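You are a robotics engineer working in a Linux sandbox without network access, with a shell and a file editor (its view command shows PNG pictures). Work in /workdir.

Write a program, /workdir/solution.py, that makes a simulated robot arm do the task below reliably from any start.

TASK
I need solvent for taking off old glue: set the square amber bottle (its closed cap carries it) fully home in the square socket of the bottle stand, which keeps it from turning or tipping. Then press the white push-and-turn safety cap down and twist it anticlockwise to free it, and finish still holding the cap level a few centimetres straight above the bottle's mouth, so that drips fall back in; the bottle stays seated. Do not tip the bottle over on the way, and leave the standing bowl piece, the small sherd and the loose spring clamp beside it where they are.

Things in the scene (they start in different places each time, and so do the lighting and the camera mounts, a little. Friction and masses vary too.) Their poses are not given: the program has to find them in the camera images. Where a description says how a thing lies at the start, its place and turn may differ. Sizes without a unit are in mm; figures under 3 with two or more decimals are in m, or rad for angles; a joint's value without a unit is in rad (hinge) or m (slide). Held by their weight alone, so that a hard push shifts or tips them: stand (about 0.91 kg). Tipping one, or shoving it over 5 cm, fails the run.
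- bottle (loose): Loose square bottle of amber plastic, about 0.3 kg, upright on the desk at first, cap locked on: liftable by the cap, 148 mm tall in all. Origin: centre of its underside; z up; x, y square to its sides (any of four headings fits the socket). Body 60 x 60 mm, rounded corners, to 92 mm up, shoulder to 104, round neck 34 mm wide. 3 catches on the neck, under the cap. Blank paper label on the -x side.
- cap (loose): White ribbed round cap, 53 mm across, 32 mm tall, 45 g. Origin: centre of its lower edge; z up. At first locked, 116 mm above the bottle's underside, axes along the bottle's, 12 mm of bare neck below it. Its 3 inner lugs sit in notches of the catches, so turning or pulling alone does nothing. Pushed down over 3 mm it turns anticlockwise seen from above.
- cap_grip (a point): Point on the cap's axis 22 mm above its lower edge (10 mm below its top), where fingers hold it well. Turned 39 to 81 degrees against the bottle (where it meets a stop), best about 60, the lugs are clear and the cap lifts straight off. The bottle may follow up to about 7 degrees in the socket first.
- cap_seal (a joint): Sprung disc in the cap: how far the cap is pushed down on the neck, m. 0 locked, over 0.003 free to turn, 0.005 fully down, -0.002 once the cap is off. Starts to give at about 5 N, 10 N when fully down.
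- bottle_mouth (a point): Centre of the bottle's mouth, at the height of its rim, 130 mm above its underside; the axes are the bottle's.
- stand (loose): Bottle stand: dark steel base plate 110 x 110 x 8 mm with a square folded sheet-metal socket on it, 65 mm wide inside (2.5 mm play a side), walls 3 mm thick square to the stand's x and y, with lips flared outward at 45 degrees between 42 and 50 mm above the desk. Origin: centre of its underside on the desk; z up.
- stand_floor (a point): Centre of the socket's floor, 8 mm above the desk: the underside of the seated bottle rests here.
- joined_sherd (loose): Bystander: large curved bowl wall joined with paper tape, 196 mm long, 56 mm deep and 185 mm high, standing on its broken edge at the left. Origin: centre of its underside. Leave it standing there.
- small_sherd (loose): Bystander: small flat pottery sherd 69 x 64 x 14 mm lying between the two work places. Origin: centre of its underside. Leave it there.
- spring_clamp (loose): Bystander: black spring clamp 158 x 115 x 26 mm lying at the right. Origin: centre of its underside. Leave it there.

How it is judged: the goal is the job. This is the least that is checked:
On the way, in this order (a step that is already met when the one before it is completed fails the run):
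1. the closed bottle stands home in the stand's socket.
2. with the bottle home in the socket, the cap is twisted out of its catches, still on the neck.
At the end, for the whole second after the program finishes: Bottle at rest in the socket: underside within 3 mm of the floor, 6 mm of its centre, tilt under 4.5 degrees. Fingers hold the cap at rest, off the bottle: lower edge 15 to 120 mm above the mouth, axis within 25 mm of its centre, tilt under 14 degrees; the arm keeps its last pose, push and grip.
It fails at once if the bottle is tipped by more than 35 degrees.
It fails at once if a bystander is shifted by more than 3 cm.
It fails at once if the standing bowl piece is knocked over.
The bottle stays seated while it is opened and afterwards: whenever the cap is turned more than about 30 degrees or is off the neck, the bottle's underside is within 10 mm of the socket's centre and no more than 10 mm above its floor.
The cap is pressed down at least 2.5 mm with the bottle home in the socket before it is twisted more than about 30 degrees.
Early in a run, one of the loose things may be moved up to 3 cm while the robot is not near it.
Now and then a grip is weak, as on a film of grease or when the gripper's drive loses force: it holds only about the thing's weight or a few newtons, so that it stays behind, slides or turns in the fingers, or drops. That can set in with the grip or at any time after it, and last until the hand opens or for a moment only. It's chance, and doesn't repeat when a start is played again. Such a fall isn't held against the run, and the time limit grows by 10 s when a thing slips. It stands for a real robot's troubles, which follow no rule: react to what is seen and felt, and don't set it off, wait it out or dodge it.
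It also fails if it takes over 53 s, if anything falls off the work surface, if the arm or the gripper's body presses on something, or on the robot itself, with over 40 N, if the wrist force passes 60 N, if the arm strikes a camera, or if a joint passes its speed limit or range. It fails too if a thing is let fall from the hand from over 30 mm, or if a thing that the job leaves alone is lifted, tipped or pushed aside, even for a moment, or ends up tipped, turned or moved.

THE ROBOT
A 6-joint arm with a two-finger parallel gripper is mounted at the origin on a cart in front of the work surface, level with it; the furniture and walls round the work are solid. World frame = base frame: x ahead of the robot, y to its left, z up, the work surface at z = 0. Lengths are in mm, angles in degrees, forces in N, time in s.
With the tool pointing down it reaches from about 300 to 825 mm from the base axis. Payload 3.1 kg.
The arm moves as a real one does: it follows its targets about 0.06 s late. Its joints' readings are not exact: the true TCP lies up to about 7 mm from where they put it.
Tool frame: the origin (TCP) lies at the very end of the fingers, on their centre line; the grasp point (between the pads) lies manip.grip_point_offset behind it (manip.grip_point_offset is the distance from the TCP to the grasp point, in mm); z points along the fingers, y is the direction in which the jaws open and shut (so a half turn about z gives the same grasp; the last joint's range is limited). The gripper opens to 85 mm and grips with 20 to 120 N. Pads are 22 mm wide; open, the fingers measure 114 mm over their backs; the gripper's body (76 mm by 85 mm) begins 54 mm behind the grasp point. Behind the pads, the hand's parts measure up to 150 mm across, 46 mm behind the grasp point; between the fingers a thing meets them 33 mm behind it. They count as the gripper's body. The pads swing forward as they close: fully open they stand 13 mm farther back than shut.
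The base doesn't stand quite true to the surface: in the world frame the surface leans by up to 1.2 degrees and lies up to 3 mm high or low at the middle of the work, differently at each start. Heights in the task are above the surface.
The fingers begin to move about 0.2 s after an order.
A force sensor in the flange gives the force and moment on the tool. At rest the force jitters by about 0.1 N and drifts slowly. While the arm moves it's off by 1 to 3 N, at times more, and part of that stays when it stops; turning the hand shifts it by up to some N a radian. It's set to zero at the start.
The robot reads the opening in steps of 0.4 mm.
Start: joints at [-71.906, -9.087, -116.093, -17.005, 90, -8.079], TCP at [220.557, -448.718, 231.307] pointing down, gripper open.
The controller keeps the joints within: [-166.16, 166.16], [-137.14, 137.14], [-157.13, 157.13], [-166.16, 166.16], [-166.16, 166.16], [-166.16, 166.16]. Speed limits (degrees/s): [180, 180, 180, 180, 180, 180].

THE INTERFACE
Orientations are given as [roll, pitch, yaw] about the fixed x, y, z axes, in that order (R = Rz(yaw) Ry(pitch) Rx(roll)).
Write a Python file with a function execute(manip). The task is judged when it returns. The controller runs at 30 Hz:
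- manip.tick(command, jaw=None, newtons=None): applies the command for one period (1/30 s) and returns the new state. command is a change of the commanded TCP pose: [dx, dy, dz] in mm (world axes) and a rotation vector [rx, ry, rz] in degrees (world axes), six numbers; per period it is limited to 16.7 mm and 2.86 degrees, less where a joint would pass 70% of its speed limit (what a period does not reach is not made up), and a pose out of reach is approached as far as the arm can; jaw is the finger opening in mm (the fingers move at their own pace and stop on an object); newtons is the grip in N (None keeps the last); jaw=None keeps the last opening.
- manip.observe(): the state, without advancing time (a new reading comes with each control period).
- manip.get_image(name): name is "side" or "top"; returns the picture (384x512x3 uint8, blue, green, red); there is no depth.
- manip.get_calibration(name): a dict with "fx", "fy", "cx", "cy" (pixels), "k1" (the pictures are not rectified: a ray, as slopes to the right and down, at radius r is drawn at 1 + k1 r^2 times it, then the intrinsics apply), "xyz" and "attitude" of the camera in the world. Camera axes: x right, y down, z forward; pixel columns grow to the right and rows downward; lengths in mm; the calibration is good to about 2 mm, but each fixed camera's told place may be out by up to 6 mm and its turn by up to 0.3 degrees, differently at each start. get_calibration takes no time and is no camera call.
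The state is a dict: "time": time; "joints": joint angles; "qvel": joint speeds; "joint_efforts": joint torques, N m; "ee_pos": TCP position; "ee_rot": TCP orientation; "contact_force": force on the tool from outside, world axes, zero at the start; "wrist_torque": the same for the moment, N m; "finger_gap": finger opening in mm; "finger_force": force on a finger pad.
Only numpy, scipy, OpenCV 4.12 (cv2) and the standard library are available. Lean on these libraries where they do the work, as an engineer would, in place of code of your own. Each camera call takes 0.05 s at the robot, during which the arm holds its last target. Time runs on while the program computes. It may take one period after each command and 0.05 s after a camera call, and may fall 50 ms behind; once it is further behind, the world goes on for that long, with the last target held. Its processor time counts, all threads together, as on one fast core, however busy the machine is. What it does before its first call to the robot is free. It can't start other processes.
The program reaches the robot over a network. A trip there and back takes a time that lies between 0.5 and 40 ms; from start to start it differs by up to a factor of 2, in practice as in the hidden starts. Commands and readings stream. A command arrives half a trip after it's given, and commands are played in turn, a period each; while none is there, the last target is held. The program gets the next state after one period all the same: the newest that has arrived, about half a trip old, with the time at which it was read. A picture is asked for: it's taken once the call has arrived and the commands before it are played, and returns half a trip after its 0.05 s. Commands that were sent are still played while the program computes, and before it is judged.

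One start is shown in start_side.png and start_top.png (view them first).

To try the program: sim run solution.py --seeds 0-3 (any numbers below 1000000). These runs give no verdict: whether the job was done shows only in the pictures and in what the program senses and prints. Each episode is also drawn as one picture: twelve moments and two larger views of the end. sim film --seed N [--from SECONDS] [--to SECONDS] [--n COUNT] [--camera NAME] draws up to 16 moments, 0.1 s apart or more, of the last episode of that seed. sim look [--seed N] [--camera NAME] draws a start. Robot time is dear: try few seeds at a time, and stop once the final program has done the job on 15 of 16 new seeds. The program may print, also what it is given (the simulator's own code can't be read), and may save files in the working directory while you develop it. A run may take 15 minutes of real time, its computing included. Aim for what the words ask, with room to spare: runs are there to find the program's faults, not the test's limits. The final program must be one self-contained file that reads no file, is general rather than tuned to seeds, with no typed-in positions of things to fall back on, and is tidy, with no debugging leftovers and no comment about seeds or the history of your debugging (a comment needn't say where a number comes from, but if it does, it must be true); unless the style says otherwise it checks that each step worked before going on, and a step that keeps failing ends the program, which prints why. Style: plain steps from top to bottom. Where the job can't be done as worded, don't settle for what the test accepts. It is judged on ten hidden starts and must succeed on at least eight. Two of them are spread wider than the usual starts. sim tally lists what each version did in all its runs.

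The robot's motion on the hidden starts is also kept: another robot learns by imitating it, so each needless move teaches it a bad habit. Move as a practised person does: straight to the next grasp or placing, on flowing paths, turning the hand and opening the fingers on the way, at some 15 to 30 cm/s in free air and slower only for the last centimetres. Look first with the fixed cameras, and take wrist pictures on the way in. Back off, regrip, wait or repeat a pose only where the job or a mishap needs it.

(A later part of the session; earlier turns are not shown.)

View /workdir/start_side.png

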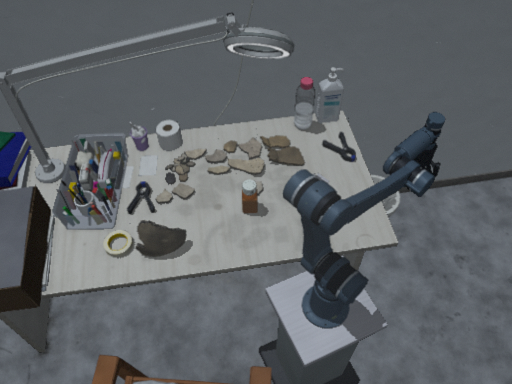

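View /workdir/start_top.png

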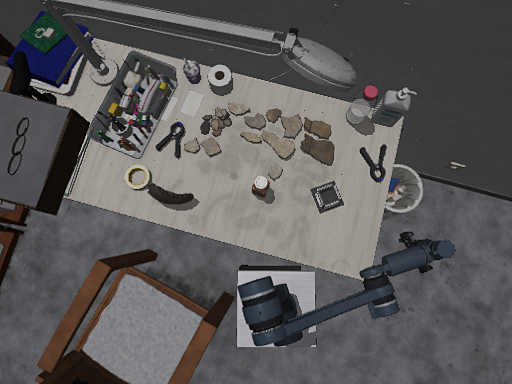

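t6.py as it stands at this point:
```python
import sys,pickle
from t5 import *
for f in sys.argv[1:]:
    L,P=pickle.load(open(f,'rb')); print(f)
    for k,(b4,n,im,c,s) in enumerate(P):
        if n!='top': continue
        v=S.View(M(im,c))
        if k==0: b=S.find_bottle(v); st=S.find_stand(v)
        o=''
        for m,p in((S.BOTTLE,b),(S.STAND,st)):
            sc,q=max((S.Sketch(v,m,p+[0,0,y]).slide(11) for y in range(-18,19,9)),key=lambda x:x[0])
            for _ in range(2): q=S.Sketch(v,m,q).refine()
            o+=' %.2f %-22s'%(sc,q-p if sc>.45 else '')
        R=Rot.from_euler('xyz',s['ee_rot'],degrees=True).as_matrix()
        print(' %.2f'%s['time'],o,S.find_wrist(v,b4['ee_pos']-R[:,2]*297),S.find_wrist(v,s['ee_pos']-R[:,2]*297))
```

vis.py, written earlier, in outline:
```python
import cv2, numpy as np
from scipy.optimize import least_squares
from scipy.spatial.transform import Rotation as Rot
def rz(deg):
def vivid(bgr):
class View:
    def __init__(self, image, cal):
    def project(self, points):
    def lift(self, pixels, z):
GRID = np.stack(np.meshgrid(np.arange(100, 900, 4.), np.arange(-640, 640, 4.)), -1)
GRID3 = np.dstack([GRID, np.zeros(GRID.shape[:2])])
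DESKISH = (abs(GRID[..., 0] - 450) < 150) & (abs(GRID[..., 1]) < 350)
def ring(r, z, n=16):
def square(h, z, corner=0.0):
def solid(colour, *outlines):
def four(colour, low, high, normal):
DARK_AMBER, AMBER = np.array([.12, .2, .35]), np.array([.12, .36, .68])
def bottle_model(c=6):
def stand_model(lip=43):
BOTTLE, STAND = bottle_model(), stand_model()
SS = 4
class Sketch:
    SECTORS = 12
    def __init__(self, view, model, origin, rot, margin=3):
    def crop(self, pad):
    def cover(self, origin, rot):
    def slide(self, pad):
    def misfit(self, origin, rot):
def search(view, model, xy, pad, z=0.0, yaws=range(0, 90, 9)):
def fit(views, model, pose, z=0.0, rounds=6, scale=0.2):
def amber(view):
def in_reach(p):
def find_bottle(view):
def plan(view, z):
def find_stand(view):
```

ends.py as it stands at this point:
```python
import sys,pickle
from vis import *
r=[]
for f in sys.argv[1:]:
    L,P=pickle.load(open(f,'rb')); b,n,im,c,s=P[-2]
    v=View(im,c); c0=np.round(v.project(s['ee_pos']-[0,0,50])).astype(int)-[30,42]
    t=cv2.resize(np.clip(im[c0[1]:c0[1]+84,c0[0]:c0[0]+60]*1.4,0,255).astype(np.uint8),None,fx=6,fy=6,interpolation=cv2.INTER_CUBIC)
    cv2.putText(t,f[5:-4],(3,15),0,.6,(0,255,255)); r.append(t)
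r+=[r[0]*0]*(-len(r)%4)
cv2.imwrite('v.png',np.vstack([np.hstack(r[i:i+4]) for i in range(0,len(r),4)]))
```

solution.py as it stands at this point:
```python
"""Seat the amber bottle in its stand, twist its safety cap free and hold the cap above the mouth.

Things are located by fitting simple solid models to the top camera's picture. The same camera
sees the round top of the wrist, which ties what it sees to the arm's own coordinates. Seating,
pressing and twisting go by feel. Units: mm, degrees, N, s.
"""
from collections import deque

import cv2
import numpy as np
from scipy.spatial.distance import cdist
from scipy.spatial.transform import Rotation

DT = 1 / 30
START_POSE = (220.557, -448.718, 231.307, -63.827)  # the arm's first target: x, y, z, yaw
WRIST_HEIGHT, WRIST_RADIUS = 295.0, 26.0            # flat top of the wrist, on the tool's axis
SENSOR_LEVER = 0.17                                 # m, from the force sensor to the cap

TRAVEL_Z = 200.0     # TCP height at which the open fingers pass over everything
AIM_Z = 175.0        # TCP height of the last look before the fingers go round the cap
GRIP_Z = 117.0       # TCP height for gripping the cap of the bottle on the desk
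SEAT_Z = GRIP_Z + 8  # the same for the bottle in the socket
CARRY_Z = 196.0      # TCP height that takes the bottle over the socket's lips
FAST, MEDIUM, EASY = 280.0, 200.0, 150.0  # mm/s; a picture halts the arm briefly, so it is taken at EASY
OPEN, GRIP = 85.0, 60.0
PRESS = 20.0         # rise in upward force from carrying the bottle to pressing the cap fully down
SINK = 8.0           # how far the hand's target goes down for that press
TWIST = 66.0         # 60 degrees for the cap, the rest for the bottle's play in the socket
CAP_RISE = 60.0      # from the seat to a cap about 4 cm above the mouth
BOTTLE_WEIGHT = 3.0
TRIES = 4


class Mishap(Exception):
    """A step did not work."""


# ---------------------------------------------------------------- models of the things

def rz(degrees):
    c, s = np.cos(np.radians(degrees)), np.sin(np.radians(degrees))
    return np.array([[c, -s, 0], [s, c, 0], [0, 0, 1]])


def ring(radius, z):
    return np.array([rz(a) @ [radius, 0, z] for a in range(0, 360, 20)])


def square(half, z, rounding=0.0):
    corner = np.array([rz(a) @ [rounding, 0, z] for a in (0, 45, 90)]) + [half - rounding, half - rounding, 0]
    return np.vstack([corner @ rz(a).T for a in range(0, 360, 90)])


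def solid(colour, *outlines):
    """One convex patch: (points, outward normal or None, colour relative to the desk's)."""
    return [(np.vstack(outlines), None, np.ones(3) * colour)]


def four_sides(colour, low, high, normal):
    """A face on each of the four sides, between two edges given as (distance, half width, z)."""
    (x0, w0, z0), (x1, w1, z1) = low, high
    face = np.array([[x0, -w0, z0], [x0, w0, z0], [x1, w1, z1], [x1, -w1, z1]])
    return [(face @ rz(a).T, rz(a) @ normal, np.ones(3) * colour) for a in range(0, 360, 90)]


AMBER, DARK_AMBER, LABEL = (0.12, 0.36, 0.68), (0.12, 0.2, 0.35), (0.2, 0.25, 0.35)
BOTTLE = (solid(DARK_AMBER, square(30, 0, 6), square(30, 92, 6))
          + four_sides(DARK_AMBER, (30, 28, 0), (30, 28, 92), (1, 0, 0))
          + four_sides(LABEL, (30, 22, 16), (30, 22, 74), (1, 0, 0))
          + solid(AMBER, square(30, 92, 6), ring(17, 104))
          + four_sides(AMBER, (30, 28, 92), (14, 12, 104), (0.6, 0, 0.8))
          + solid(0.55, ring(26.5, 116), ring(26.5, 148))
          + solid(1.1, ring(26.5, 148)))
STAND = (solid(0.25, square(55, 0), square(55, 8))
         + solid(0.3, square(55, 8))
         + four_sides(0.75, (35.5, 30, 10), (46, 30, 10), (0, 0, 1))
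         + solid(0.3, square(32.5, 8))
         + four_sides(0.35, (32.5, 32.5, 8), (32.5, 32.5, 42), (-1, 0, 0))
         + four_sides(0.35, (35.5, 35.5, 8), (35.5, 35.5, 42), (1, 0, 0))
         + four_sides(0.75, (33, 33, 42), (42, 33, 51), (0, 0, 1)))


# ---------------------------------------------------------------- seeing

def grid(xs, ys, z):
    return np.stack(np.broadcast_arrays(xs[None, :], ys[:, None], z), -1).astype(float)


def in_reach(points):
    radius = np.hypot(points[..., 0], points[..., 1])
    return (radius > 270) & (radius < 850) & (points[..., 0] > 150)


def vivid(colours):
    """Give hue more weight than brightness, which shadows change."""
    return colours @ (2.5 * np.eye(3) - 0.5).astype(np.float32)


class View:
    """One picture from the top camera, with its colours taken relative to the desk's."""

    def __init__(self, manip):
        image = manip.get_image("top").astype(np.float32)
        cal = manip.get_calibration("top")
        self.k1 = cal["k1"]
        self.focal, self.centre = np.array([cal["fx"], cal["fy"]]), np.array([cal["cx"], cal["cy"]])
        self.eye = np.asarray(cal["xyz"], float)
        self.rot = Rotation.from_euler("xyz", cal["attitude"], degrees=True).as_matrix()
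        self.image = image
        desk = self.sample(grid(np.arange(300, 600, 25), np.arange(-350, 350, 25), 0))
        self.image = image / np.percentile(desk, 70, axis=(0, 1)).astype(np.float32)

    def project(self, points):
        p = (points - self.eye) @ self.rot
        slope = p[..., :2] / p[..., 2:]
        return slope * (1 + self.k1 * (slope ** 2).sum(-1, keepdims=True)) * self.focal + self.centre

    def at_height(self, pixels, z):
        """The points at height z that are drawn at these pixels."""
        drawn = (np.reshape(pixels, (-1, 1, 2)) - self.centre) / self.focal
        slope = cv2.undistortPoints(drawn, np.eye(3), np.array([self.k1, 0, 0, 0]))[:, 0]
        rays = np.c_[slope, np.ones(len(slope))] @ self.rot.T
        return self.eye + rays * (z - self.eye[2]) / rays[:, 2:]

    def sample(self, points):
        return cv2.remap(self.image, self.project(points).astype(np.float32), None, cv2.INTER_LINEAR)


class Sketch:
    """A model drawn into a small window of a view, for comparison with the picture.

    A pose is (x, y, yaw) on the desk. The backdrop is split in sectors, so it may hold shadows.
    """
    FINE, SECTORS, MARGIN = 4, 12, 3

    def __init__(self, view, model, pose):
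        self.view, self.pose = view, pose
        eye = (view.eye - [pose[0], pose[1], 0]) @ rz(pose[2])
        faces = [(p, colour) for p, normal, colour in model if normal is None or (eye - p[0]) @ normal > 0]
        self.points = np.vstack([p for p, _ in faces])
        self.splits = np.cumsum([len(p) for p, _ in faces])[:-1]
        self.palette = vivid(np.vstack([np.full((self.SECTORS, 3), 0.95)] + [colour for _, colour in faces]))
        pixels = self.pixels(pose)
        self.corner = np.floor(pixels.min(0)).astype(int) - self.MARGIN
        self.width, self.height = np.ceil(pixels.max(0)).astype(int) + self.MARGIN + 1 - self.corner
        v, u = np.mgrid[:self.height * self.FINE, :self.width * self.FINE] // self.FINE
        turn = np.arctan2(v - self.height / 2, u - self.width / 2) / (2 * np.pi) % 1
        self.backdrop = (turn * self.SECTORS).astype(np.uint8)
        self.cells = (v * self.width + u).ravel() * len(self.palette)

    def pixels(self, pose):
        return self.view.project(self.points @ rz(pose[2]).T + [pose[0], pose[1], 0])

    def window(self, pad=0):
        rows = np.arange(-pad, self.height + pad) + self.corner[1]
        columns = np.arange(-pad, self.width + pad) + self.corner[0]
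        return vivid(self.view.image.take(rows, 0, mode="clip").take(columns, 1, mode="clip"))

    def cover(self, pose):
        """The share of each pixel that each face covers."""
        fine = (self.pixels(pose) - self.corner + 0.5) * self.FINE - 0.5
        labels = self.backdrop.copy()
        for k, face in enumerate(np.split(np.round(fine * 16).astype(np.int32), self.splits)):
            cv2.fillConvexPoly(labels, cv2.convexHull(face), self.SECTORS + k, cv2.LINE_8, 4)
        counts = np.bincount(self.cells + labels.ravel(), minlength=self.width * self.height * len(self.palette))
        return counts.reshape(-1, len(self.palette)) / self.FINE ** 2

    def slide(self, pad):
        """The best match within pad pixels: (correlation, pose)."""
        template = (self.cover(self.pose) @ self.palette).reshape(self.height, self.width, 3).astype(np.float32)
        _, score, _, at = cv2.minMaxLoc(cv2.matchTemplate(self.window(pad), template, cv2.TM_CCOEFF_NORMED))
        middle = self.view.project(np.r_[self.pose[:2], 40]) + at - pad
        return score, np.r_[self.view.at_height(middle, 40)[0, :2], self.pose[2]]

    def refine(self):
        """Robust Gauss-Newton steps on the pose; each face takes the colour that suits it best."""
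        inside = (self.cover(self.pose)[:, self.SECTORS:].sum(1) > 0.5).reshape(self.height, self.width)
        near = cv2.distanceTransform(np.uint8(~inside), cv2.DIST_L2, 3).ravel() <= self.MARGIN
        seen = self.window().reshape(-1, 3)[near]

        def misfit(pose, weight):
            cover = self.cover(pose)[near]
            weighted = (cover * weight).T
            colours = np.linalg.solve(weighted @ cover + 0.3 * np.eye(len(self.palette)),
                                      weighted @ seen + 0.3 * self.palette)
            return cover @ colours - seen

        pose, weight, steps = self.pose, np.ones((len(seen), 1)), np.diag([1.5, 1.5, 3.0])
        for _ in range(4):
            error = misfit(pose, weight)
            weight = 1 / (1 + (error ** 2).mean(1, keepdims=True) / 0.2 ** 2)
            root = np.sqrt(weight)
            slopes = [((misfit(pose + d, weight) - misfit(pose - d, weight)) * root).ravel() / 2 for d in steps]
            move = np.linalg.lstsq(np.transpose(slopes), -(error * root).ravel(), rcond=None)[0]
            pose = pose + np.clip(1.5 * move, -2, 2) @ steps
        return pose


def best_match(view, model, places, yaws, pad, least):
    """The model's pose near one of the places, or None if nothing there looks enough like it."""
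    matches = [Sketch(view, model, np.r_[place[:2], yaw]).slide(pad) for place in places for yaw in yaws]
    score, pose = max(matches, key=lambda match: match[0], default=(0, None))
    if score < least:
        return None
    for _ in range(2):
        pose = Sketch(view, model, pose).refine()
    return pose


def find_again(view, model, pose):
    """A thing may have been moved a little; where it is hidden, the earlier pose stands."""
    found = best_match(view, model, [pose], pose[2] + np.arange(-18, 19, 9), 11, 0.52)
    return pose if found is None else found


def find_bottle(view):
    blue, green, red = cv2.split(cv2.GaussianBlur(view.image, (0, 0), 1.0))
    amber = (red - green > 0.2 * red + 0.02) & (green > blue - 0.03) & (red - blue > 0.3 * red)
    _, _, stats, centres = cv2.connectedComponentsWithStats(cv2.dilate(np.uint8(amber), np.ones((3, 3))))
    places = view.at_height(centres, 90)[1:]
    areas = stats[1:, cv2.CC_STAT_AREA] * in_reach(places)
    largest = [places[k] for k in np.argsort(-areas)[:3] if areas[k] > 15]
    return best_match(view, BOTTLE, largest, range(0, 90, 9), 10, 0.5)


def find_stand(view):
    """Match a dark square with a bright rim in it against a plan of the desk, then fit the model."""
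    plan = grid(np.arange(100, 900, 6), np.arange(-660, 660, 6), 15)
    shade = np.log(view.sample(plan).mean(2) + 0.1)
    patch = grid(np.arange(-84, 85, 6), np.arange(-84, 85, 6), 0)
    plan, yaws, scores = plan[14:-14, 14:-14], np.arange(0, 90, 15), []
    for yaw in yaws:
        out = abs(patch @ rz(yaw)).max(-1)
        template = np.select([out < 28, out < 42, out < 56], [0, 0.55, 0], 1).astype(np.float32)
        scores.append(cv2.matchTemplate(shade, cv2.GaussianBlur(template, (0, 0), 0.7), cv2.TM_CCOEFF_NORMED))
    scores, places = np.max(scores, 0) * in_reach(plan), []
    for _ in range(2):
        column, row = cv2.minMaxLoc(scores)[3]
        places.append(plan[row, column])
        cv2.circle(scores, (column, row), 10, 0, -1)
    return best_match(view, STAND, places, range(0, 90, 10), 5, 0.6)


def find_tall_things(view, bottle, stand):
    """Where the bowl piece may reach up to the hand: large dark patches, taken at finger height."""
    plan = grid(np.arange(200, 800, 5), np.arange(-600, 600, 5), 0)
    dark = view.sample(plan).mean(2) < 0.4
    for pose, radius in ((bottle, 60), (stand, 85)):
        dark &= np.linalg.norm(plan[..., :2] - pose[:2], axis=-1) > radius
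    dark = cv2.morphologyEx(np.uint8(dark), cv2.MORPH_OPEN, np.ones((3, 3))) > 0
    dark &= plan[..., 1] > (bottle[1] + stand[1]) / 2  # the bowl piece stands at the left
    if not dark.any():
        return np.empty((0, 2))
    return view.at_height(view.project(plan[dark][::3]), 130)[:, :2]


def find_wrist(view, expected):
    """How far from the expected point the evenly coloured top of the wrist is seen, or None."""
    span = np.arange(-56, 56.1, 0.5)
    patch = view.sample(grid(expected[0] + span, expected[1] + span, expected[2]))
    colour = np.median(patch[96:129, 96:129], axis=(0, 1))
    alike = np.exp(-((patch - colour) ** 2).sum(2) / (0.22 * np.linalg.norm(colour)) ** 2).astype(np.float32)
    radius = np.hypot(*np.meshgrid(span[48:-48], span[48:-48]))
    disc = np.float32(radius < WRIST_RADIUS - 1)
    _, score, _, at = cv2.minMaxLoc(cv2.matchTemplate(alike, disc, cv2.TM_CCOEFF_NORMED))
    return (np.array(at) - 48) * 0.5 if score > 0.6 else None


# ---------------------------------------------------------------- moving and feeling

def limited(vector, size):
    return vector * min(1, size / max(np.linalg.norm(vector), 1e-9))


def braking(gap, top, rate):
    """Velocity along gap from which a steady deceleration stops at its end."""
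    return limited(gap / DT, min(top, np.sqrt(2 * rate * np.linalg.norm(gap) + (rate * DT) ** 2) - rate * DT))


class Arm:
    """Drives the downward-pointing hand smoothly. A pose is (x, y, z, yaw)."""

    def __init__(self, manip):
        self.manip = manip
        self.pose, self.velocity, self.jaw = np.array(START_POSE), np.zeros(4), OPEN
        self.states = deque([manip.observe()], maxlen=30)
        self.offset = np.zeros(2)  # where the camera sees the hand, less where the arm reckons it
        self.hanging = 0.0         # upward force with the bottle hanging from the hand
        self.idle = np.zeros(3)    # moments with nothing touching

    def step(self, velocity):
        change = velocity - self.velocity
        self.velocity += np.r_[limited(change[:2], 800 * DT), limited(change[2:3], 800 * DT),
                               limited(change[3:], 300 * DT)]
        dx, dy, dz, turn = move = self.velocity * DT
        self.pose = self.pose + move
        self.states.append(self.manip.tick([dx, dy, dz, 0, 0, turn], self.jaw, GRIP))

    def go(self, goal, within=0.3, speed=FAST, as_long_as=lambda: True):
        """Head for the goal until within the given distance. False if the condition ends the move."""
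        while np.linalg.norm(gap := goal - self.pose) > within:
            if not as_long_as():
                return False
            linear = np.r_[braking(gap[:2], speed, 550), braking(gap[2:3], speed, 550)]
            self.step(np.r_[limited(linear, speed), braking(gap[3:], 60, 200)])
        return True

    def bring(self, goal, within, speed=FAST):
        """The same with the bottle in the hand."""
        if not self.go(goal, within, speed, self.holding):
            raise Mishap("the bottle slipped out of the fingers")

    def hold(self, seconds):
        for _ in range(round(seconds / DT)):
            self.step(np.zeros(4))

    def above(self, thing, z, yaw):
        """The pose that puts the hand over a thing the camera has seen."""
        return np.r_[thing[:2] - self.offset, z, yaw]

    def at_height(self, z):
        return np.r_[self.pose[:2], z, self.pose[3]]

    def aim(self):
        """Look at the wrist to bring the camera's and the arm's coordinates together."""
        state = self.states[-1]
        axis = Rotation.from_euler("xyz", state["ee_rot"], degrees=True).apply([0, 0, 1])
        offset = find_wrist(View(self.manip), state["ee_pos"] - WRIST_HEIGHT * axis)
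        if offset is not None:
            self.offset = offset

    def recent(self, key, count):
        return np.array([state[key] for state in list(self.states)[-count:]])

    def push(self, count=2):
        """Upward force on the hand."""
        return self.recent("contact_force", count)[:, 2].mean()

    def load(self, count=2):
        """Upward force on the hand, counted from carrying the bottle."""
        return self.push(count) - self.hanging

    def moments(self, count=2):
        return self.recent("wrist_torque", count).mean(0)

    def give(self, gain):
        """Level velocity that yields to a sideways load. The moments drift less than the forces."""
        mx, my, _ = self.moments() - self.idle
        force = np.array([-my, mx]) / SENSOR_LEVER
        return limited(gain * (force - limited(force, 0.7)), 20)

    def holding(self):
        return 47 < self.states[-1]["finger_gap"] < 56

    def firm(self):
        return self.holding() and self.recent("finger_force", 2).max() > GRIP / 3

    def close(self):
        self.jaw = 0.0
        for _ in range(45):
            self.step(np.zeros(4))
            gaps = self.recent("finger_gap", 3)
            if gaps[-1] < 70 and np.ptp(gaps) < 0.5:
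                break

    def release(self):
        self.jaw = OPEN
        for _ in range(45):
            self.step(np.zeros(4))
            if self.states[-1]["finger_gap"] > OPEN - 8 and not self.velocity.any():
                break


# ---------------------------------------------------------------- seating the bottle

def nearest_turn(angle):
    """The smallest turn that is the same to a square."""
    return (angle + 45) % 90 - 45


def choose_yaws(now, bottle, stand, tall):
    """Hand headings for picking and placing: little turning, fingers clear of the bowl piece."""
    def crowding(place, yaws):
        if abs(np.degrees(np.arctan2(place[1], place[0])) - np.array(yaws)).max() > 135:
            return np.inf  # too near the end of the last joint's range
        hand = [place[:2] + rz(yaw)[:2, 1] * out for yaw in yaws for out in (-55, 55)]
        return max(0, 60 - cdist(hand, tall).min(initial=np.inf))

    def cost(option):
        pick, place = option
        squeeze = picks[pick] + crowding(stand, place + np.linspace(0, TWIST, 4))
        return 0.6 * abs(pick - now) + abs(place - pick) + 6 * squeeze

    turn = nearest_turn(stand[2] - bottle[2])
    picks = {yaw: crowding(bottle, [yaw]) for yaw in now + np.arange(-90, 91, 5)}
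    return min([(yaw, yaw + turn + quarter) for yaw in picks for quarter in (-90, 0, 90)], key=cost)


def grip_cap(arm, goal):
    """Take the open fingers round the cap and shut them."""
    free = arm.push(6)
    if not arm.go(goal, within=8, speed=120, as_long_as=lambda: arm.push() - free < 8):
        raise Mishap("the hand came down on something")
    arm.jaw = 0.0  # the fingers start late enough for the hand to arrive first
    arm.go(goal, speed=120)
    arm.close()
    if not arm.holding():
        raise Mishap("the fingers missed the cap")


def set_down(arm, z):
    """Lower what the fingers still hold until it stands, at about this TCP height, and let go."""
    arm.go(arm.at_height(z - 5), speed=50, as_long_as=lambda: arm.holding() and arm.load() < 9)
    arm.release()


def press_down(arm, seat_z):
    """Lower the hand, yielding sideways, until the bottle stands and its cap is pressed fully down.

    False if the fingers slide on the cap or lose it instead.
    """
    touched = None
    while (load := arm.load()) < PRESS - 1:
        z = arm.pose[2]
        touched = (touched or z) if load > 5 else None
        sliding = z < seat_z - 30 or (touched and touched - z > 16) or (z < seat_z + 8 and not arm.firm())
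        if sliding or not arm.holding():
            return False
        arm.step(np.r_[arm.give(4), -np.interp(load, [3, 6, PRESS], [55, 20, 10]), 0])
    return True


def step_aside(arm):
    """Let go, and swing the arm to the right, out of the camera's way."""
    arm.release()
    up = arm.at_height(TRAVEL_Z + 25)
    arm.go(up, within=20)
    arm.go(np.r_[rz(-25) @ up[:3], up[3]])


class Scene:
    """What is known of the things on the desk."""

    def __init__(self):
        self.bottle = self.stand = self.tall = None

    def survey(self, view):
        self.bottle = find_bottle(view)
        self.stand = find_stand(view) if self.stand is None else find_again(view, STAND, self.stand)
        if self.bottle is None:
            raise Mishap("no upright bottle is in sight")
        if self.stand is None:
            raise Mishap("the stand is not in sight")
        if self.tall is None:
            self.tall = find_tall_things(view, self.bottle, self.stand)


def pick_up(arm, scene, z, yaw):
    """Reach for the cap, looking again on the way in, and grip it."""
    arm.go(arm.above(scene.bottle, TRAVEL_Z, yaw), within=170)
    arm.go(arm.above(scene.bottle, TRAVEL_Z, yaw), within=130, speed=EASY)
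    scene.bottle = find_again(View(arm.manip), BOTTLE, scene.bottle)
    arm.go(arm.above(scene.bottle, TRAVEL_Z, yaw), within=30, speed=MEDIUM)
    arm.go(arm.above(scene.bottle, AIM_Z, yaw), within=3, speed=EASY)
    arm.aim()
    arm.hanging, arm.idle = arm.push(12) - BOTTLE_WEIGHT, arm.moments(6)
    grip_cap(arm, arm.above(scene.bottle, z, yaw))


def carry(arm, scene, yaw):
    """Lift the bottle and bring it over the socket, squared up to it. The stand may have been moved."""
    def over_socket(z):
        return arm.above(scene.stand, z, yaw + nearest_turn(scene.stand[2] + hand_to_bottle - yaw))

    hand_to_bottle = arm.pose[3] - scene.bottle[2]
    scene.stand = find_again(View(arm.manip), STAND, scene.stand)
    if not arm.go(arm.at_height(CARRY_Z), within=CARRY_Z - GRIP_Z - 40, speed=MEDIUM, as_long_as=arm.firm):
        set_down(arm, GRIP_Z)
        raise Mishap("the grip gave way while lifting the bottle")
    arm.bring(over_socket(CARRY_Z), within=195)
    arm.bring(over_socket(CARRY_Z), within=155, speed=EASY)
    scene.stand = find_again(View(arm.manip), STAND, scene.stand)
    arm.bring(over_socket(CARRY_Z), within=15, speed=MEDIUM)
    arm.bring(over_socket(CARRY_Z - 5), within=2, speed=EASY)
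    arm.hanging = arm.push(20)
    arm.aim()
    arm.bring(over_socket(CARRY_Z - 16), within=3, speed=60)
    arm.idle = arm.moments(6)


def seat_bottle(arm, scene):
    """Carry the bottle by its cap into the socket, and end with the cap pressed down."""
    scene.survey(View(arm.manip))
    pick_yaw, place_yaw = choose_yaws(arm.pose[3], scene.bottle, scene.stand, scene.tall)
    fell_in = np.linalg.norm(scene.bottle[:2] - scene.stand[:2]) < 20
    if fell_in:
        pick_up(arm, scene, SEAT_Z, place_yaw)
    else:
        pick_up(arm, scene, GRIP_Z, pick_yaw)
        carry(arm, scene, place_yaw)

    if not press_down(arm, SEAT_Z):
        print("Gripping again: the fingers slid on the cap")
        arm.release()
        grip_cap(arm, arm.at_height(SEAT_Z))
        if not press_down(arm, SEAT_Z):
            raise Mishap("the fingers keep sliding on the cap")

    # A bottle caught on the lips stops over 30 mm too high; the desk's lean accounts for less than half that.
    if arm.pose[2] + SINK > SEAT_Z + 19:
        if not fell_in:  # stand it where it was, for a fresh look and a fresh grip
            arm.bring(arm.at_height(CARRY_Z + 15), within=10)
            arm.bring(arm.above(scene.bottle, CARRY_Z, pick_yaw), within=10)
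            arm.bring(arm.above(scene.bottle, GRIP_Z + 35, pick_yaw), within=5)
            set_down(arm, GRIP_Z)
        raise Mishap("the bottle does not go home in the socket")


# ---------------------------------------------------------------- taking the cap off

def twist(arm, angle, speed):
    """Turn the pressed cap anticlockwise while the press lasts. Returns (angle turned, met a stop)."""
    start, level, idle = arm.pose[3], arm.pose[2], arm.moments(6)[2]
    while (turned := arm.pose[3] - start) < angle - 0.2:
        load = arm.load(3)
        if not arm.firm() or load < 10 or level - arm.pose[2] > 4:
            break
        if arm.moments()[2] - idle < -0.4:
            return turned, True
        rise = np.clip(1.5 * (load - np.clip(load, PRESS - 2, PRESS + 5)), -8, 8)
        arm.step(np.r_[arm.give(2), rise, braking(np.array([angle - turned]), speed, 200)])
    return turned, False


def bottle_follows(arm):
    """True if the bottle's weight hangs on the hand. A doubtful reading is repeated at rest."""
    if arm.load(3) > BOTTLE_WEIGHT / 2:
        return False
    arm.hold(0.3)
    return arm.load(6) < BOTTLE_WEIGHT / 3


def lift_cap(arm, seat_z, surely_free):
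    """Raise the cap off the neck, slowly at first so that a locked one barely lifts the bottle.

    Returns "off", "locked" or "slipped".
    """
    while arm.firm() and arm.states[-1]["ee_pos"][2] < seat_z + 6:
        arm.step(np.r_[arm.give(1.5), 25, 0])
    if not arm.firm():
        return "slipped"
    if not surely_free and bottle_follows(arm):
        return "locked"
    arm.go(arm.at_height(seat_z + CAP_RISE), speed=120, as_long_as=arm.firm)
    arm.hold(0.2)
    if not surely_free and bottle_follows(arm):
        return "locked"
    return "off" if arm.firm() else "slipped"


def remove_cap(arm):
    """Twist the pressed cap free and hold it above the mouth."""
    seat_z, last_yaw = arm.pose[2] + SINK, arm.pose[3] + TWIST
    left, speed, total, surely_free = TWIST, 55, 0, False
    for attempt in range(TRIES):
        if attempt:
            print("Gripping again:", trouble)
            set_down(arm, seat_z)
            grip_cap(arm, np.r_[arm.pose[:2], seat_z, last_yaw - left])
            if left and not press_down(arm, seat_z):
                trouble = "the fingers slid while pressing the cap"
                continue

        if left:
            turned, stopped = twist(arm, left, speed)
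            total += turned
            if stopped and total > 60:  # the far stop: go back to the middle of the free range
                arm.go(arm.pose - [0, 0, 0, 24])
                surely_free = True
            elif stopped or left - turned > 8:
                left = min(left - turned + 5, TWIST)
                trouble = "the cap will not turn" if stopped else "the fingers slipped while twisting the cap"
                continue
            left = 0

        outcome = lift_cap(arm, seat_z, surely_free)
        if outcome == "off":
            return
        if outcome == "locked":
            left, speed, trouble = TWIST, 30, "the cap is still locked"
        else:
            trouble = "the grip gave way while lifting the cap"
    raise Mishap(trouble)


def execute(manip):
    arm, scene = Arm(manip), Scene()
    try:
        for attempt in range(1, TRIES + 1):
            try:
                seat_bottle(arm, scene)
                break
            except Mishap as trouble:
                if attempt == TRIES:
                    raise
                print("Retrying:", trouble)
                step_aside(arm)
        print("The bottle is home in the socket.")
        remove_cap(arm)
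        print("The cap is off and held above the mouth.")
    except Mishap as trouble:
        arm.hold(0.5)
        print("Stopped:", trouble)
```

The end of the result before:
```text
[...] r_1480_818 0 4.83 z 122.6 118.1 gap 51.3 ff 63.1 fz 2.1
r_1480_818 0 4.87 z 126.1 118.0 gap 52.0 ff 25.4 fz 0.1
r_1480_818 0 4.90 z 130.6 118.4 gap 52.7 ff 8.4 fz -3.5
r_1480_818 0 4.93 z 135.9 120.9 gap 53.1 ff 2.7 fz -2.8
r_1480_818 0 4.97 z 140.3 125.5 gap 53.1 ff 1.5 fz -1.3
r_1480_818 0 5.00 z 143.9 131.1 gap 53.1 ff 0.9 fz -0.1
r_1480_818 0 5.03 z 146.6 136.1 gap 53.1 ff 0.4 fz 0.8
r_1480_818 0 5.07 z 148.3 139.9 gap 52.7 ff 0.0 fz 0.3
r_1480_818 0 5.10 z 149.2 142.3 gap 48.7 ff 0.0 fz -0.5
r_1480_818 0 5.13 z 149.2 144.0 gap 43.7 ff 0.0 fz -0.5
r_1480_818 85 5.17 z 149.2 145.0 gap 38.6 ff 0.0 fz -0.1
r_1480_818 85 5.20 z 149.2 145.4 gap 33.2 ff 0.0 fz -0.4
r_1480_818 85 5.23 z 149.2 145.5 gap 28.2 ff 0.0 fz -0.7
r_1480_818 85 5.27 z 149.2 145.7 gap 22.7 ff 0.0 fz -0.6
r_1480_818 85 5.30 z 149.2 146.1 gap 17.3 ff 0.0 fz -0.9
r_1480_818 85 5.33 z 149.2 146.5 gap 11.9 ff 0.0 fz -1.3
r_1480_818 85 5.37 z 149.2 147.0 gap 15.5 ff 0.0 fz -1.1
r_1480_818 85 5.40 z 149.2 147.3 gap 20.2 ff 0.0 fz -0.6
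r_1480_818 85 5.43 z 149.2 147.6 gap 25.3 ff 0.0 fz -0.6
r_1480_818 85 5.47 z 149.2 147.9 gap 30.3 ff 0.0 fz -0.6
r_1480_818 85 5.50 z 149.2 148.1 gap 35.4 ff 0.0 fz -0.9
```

```bash
cd /workdir; python3 t6.py data/r_1990_582.pkl; sim film --seed 10 --from 12.5 --to 27 --n 12 --camera side; python3 - <<'E'
import pickle,glob,numpy as np
np.set_printoptions(linewidth=220)
for f in sorted(glob.glob('old/r_*')+glob.glob('data/r_*')):
    L,P=pickle.load(open(f,'rb'))
    F=np.array([l[3]['contact_force'][2] for l in L]); i=np.argmax(F>14); T=np.array([l[3]['wrist_torque'][2] for l in L[i-6:i+48]])
    print(f,np.round(T.reshape(-1,3).mean(1)*1000).astype(int))
E
```

```text
data/r_1990_582.pkl
 0.05  0.75 [ 0.  -0.1 -0. ]       0.91 [-0.1 -0.   0. ]       [-3.5  4. ] [-3.5  4. ]
 1.18  0.72 [-0.  -0.1 -0.1]       0.91 [-0.1 -0.   0. ]       [-4.  2.] [-10.5   0. ]
 2.08  0.31                        0.91 [-0. -0. -0.]          [-4.5  1. ] [-5.5  0. ]
 3.12  0.24                        0.91 [-0.1 -0.   0. ]       [-4.5  1. ] [-4.5  1. ]
 4.58  0.11                        0.74 [  6.2 -20.3   0.2]    [-2.5  0.5] [-1.5 -7. ]
 5.42  0.12                        0.43                        [-1. -1.] [-1.5 -3. ]
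 27.96  0.11                        0.48 [ 48.  -26.9  -6.2]    [-1.5 -1. ] [-1.5 -1. ]
picture: /workdir/pics/part_0_10.png
data/r_1480_818.pkl [ -56  -51  -43  -67  -72  -81 -101  -99  -85  -99 -103  -98  -98  -85 -116 -115  -89  -82]
data/r_1532_830.pkl [ -6   6  39 -26 -47 -38 -35 -40  -2   0   2  27  31  11  10   4   8   7]
data/r_1990_582.pkl [32 26 18 17  5 16 23 17 24 59 60 51 68 66 50 58 97 93]
data/r_2067_514.pkl [ -34  -34  -37  -59 -113 -104  -89  -98  -82  -63  -71  -55  -62  -69  -47  -31  -23   18]
old/r_1577_586.pkl [-13 -14  -6 -71 -62 -61 -57 -74 -77 -69 -64 -74 -62 -71 -59 -50 -52   0]
old/r_1651_466.pkl [-55 -58 -52 -73 -52 -61 -37 -19  -9   3  25  38  56  87 101  95  96 103]
old/r_1685_459.pkl [ 21  18  14 -37 -33 -17 -36 -53 -59 -42 -62 -67 -61 -62 -64 -56 -53  -5]
old/r_1744_591.pkl [ 16   8  11 -44 -30 -25 -11  -6 -10 -18   7   2   7  34  23  30  25  40]
old/r_1745_833.pkl [ -40  -41  -50  -55  -96  -99 -109 -106 -116 -132 -164 -164 -156 -148 -143 -151 -149 -152]
old/r_1837_808.pkl [ -1   1 -15 -39 -38 -38 -34 -36 -40 -62 -47 -60 -75 -86 -73 -83 -77 -77]
old/r_1887_688.pkl [ 68  74  65  -7  10   2  11  21  36  37  63  65  68  94 100 109 103 135]
old/r_1952_498.pkl [  10    8    7   -8  -15   -7  -41  -18  -48  -43  -58  -70  -87 -110 -121 -109 -111 -108]
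old/r_2086_795.pkl [-13 -15 -20 -59 -50 -35 -36 -36 -42 -58 -56 -46 -46 -40 -36 -34 -17  -4]
old/r_2141_775.pkl [ 35  40  13 -11   4  14  14  22  37  65  68  85  98 113 119 124 130 141]
```

View /workdir/pics/part_0_10.png

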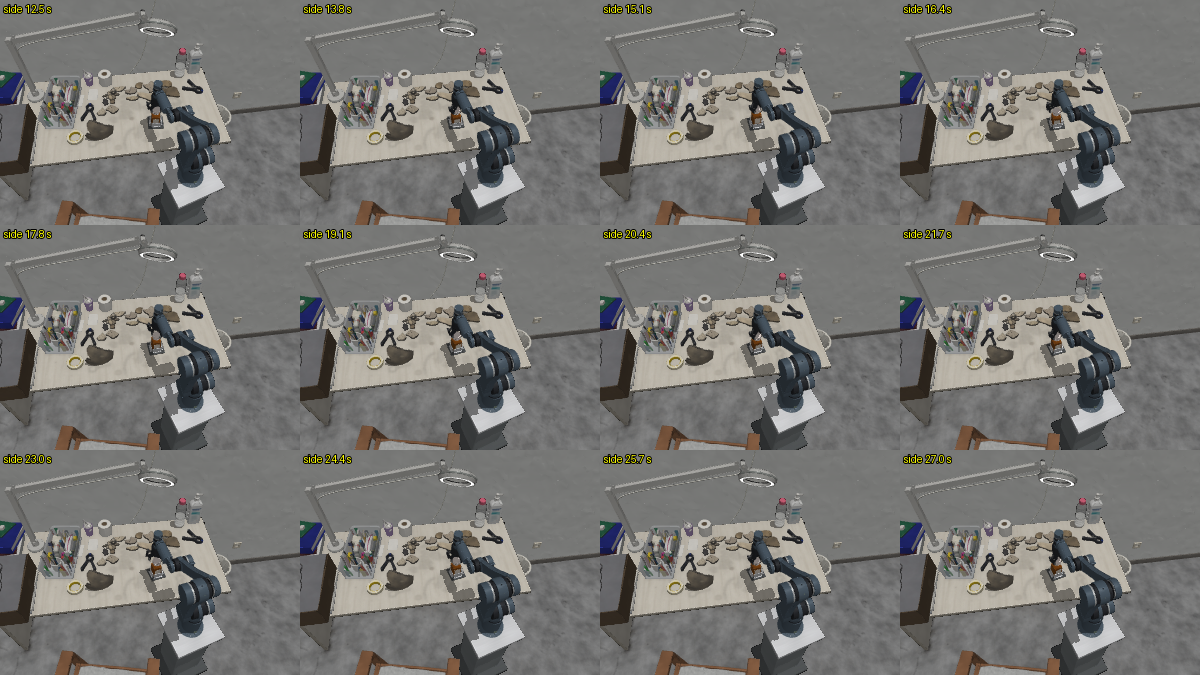

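```bash
cd /workdir; python3 - <<'E'
s=open('solution.py').read()
s=s.replace('''        return self.holding() and self.recent("finger_force", 2).max() > GRIP / 3
''','''        """Holding, with no more than a moment's dip in the grip."""
        return self.holding() and self.recent("finger_force", 4).max() > GRIP / 3
''')
s=s.replace("within=CARRY_Z - GRIP_Z - 40","within=CARRY_Z - GRIP_Z - 44")
s=s.replace('''    def recent(self, key, count):''','''    def height(self):
        """The TCP's height as read; under load it is some mm off its target."""
        return self.states[-1]["ee_pos"][2]

    def recent(self, key, count):''')
s=s.replace("SINK = 8.0           # how far the hand's target goes down for that press\n","STROKE = 5.0         # how far the cap goes down\n")
s=s.replace("CAP_RISE = 60.0      # from the seat to a cap about 4 cm above the mouth","NUDGE = 30.0         # a further turn too small to skip the range in which the lugs are clear\nCAP_RISE = 62.0      # from fully pressed to about 4 cm above the mouth")
s=s.replace("if arm.pose[2] + SINK > SEAT_Z + 19:","if arm.height() + STROKE > SEAT_Z + 20:")
a=s.index('def twist(arm'); b=s.index('def execute(manip)')
s=s[:a]+'''def twist(arm, angle):
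    """Turn the pressed cap anticlockwise for as long as it stays pressed and yields. Returns the angle left."""
    goal, level, idle = arm.pose[3] + angle, arm.pose[2], arm.moments(6)[2]
    while (left := goal - arm.pose[3]) > 0.2:
        load = arm.load(3)
        if not arm.firm() or load < 10 or level - arm.pose[2] > 4 or idle - arm.moments()[2] > 0.4:
            break
        rise = np.clip(1.5 * (load - np.clip(load, PRESS - 2, PRESS + 5)), -8, 8)
        arm.step(np.r_[arm.give(2), rise, braking(np.array([left]), 55, 200)])
    return left


def feels_heavy(arm):
    """True if the bottle seems to hang from the cap. A doubtful reading is repeated at rest."""
    if arm.load(3) > BOTTLE_WEIGHT / 2:
        return False
    arm.hold(0.35)
    return arm.load(6) < BOTTLE_WEIGHT / 3


def lift_cap(arm, pressed_z, surely_free):
    """Raise the cap off the neck, slowly at first so that a locked one barely lifts the bottle.

    Returns "off", "heavy" or "slipped".
    """
    while arm.firm() and arm.height() < pressed_z + STROKE + 2:
        arm.step(np.r_[arm.give(1.5), 25, 0])
    if not arm.firm():
        return "slipped"
    if not surely_free and feels_heavy(arm):
        return "heavy"
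    if not arm.go(arm.at_height(pressed_z + CAP_RISE), speed=120, as_long_as=arm.firm):
        return "slipped"
    arm.hold(0.2)
    if not surely_free and feels_heavy(arm):
        return "heavy"
    return "off" if arm.firm() else "slipped"


def remove_cap(arm):
    """Twist the pressed cap free and hold it above the mouth."""
    seat_z, last_yaw = arm.height() + STROKE + 1, arm.pose[3] + TWIST
    left, outcome, surely_free = TWIST, None, False
    for attempt in range(TRIES):
        if attempt:
            print("Gripping again:", trouble)
            raised = arm.push(6)
            set_down(arm, seat_z)
            if outcome == "heavy":  # the sensor drifts, so weigh it against the open hand
                surely_free = arm.push(4) - raised < 0.6 * BOTTLE_WEIGHT
                left, outcome = 0 if surely_free else NUDGE, None
            grip_cap(arm, np.r_[arm.pose[:2], seat_z, last_yaw - left])
            if left and not press_down(arm, seat_z):
                trouble = "the fingers slid while pressing the cap"
                continue

        if left and (left := twist(arm, left)) > 6:
            left = min(left + 3, TWIST)
            trouble = "the cap slipped or stuck while it was twisted"
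            continue
        left = 0

        pressed = arm.load() > PRESS / 2
        outcome = lift_cap(arm, arm.height() - (0 if pressed else STROKE), surely_free)
        if outcome == "off":
            return
        trouble = "the cap seems to be still locked" if outcome == "heavy" else "the grip on the cap gave way"
    raise Mishap(trouble)


'''+s[b:]
open('solution.py','w').write(s)

import pickle,cv2,numpy as np
from vis import View
L,P=pickle.load(open('data/r_1990_582.pkl','rb'))
S,T=View(P[-2][2],P[-2][3]),View(P[-1][2],P[-1][3])
cv2.imwrite('v.png',np.vstack([cv2.resize(P[k][2][:130,150:450],None,fx=4,fy=4) for k in(-2,-1)]))
print(S.pos,T.pos)
E
mk(){ cat solution.py rec.py > $1; cat >> $1; }
mk fA.py <<'E'
_tw=twist; _n=[0]
def twist(arm,angle):
    _n[0]+=1
    if _n[0]==1: _tw(arm,34); return 0
    r=_tw(arm,angle); print('twist',angle,r); return r
E
mk fC.py <<'E'
_pd=press_down; _n=[0]
def press_down(arm,z):
    _n[0]+=1
    if _n[0]==1: arm.go(arm.pose+[-20,14,4,0],speed=60)
    r=_pd(arm,z); print('press',r,arm.height()); return r
E
mk fE.py <<'E'
_fh=feels_heavy; _n=[0]
def feels_heavy(arm):
    _n[0]+=1
    if _n[0]==1: arm.hanging+=3
    return _fh(arm)
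_ev={}
_pd=press_down
def press_down(arm,z):
    _ev.setdefault('a',len(arm.manip.L)+24); return _pd(arm,z)
def FAULT(s,jaw):
    return 54.5 if jaw==0 and any(0<=len(s.L)-k<12 for k in _ev.values()) else jaw
E
mk fF.py <<'E'
_ev={}
_c=carry
def carry(arm,sc,y):
    _ev.setdefault('a',len(arm.manip.L)+26); return _c(arm,sc,y)
def FAULT(s,jaw):
    return 55 if jaw==0 and any(0<=len(s.L)-k<10 for k in _ev.values()) else jaw
E
cp v.png lamp.png; cp data/r_1990_582.pkl lamp.pkl; mv data/r_* old/; for p in "A 14" "C 15" "E 16" "F 17"; do set -- $p; sim run f$1.py --seeds $2 | grep -v '1 run'; done; python3 ends.py $(ls -tr data/r_*)
```

View /workdir/v.png

View /workdir/lamp.png

```text
[-467.23756416  508.24957074 1489.81230117] [ 199.06276692   58.25486575 1614.33769283]
seed 14: ran (14.93 s, 0.16 s of it while the program computed)
  peaks (forces smoothed over 0.04 s; joint_speed as a share of its limit): {'wrist_N': 22.36, 'joint_speed': 0.3}
  printed:
    The bottle is home in the socket.
    Gripping again: the cap seems to be still locked
    twist 30.0 0.0861703472840496
    The cap is off and held above the mouth.
    r_1497_817
seed 14 drawn, picture: /workdir/pics/film_19_14.png
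seed 15: ran (25.01 s, 0.26 s of it while the program computed)
  peaks (forces smoothed over 0.04 s; joint_speed as a share of its limit): {'wrist_N': 20.91, 'joint_speed': 0.3}
  printed:
    press True 169.611694086184
    Retrying: the bottle does not go home in the socket
    press True 128.47505573252542
    The bottle is home in the socket.
    The cap is off and held above the mouth.
    r_1624_345
seed 15 drawn, picture: /workdir/pics/film_20_15.png
seed 16: ran (22.59 s, 0.26 s of it while the program computed)
  peaks (forces smoothed over 0.04 s; joint_speed as a share of its limit): {'wrist_N': 23.34, 'joint_speed': 0.53}
  printed:
    Retrying: the bottle slipped out of the fingers
    The bottle is home in the socket.
    Gripping again: the cap seems to be still locked
    The cap is off and held above the mouth.
    r_1669_825
seed 16 drawn, picture: /workdir/pics/film_21_16.png
seed 17: ran (16.33 s, 0.3 s of it while the program computed)
  peaks (forces smoothed over 0.04 s; joint_speed as a share of its limit): {'wrist_N': 19.93, 'joint_speed': 0.3}
  printed:
    Retrying: the bottle slipped out of the fingers
    The bottle is home in the socket.
    The cap is off and held above the mouth.
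    r_1782_574
seed 17 drawn, picture: /workdir/pics/film_22_17.png
```

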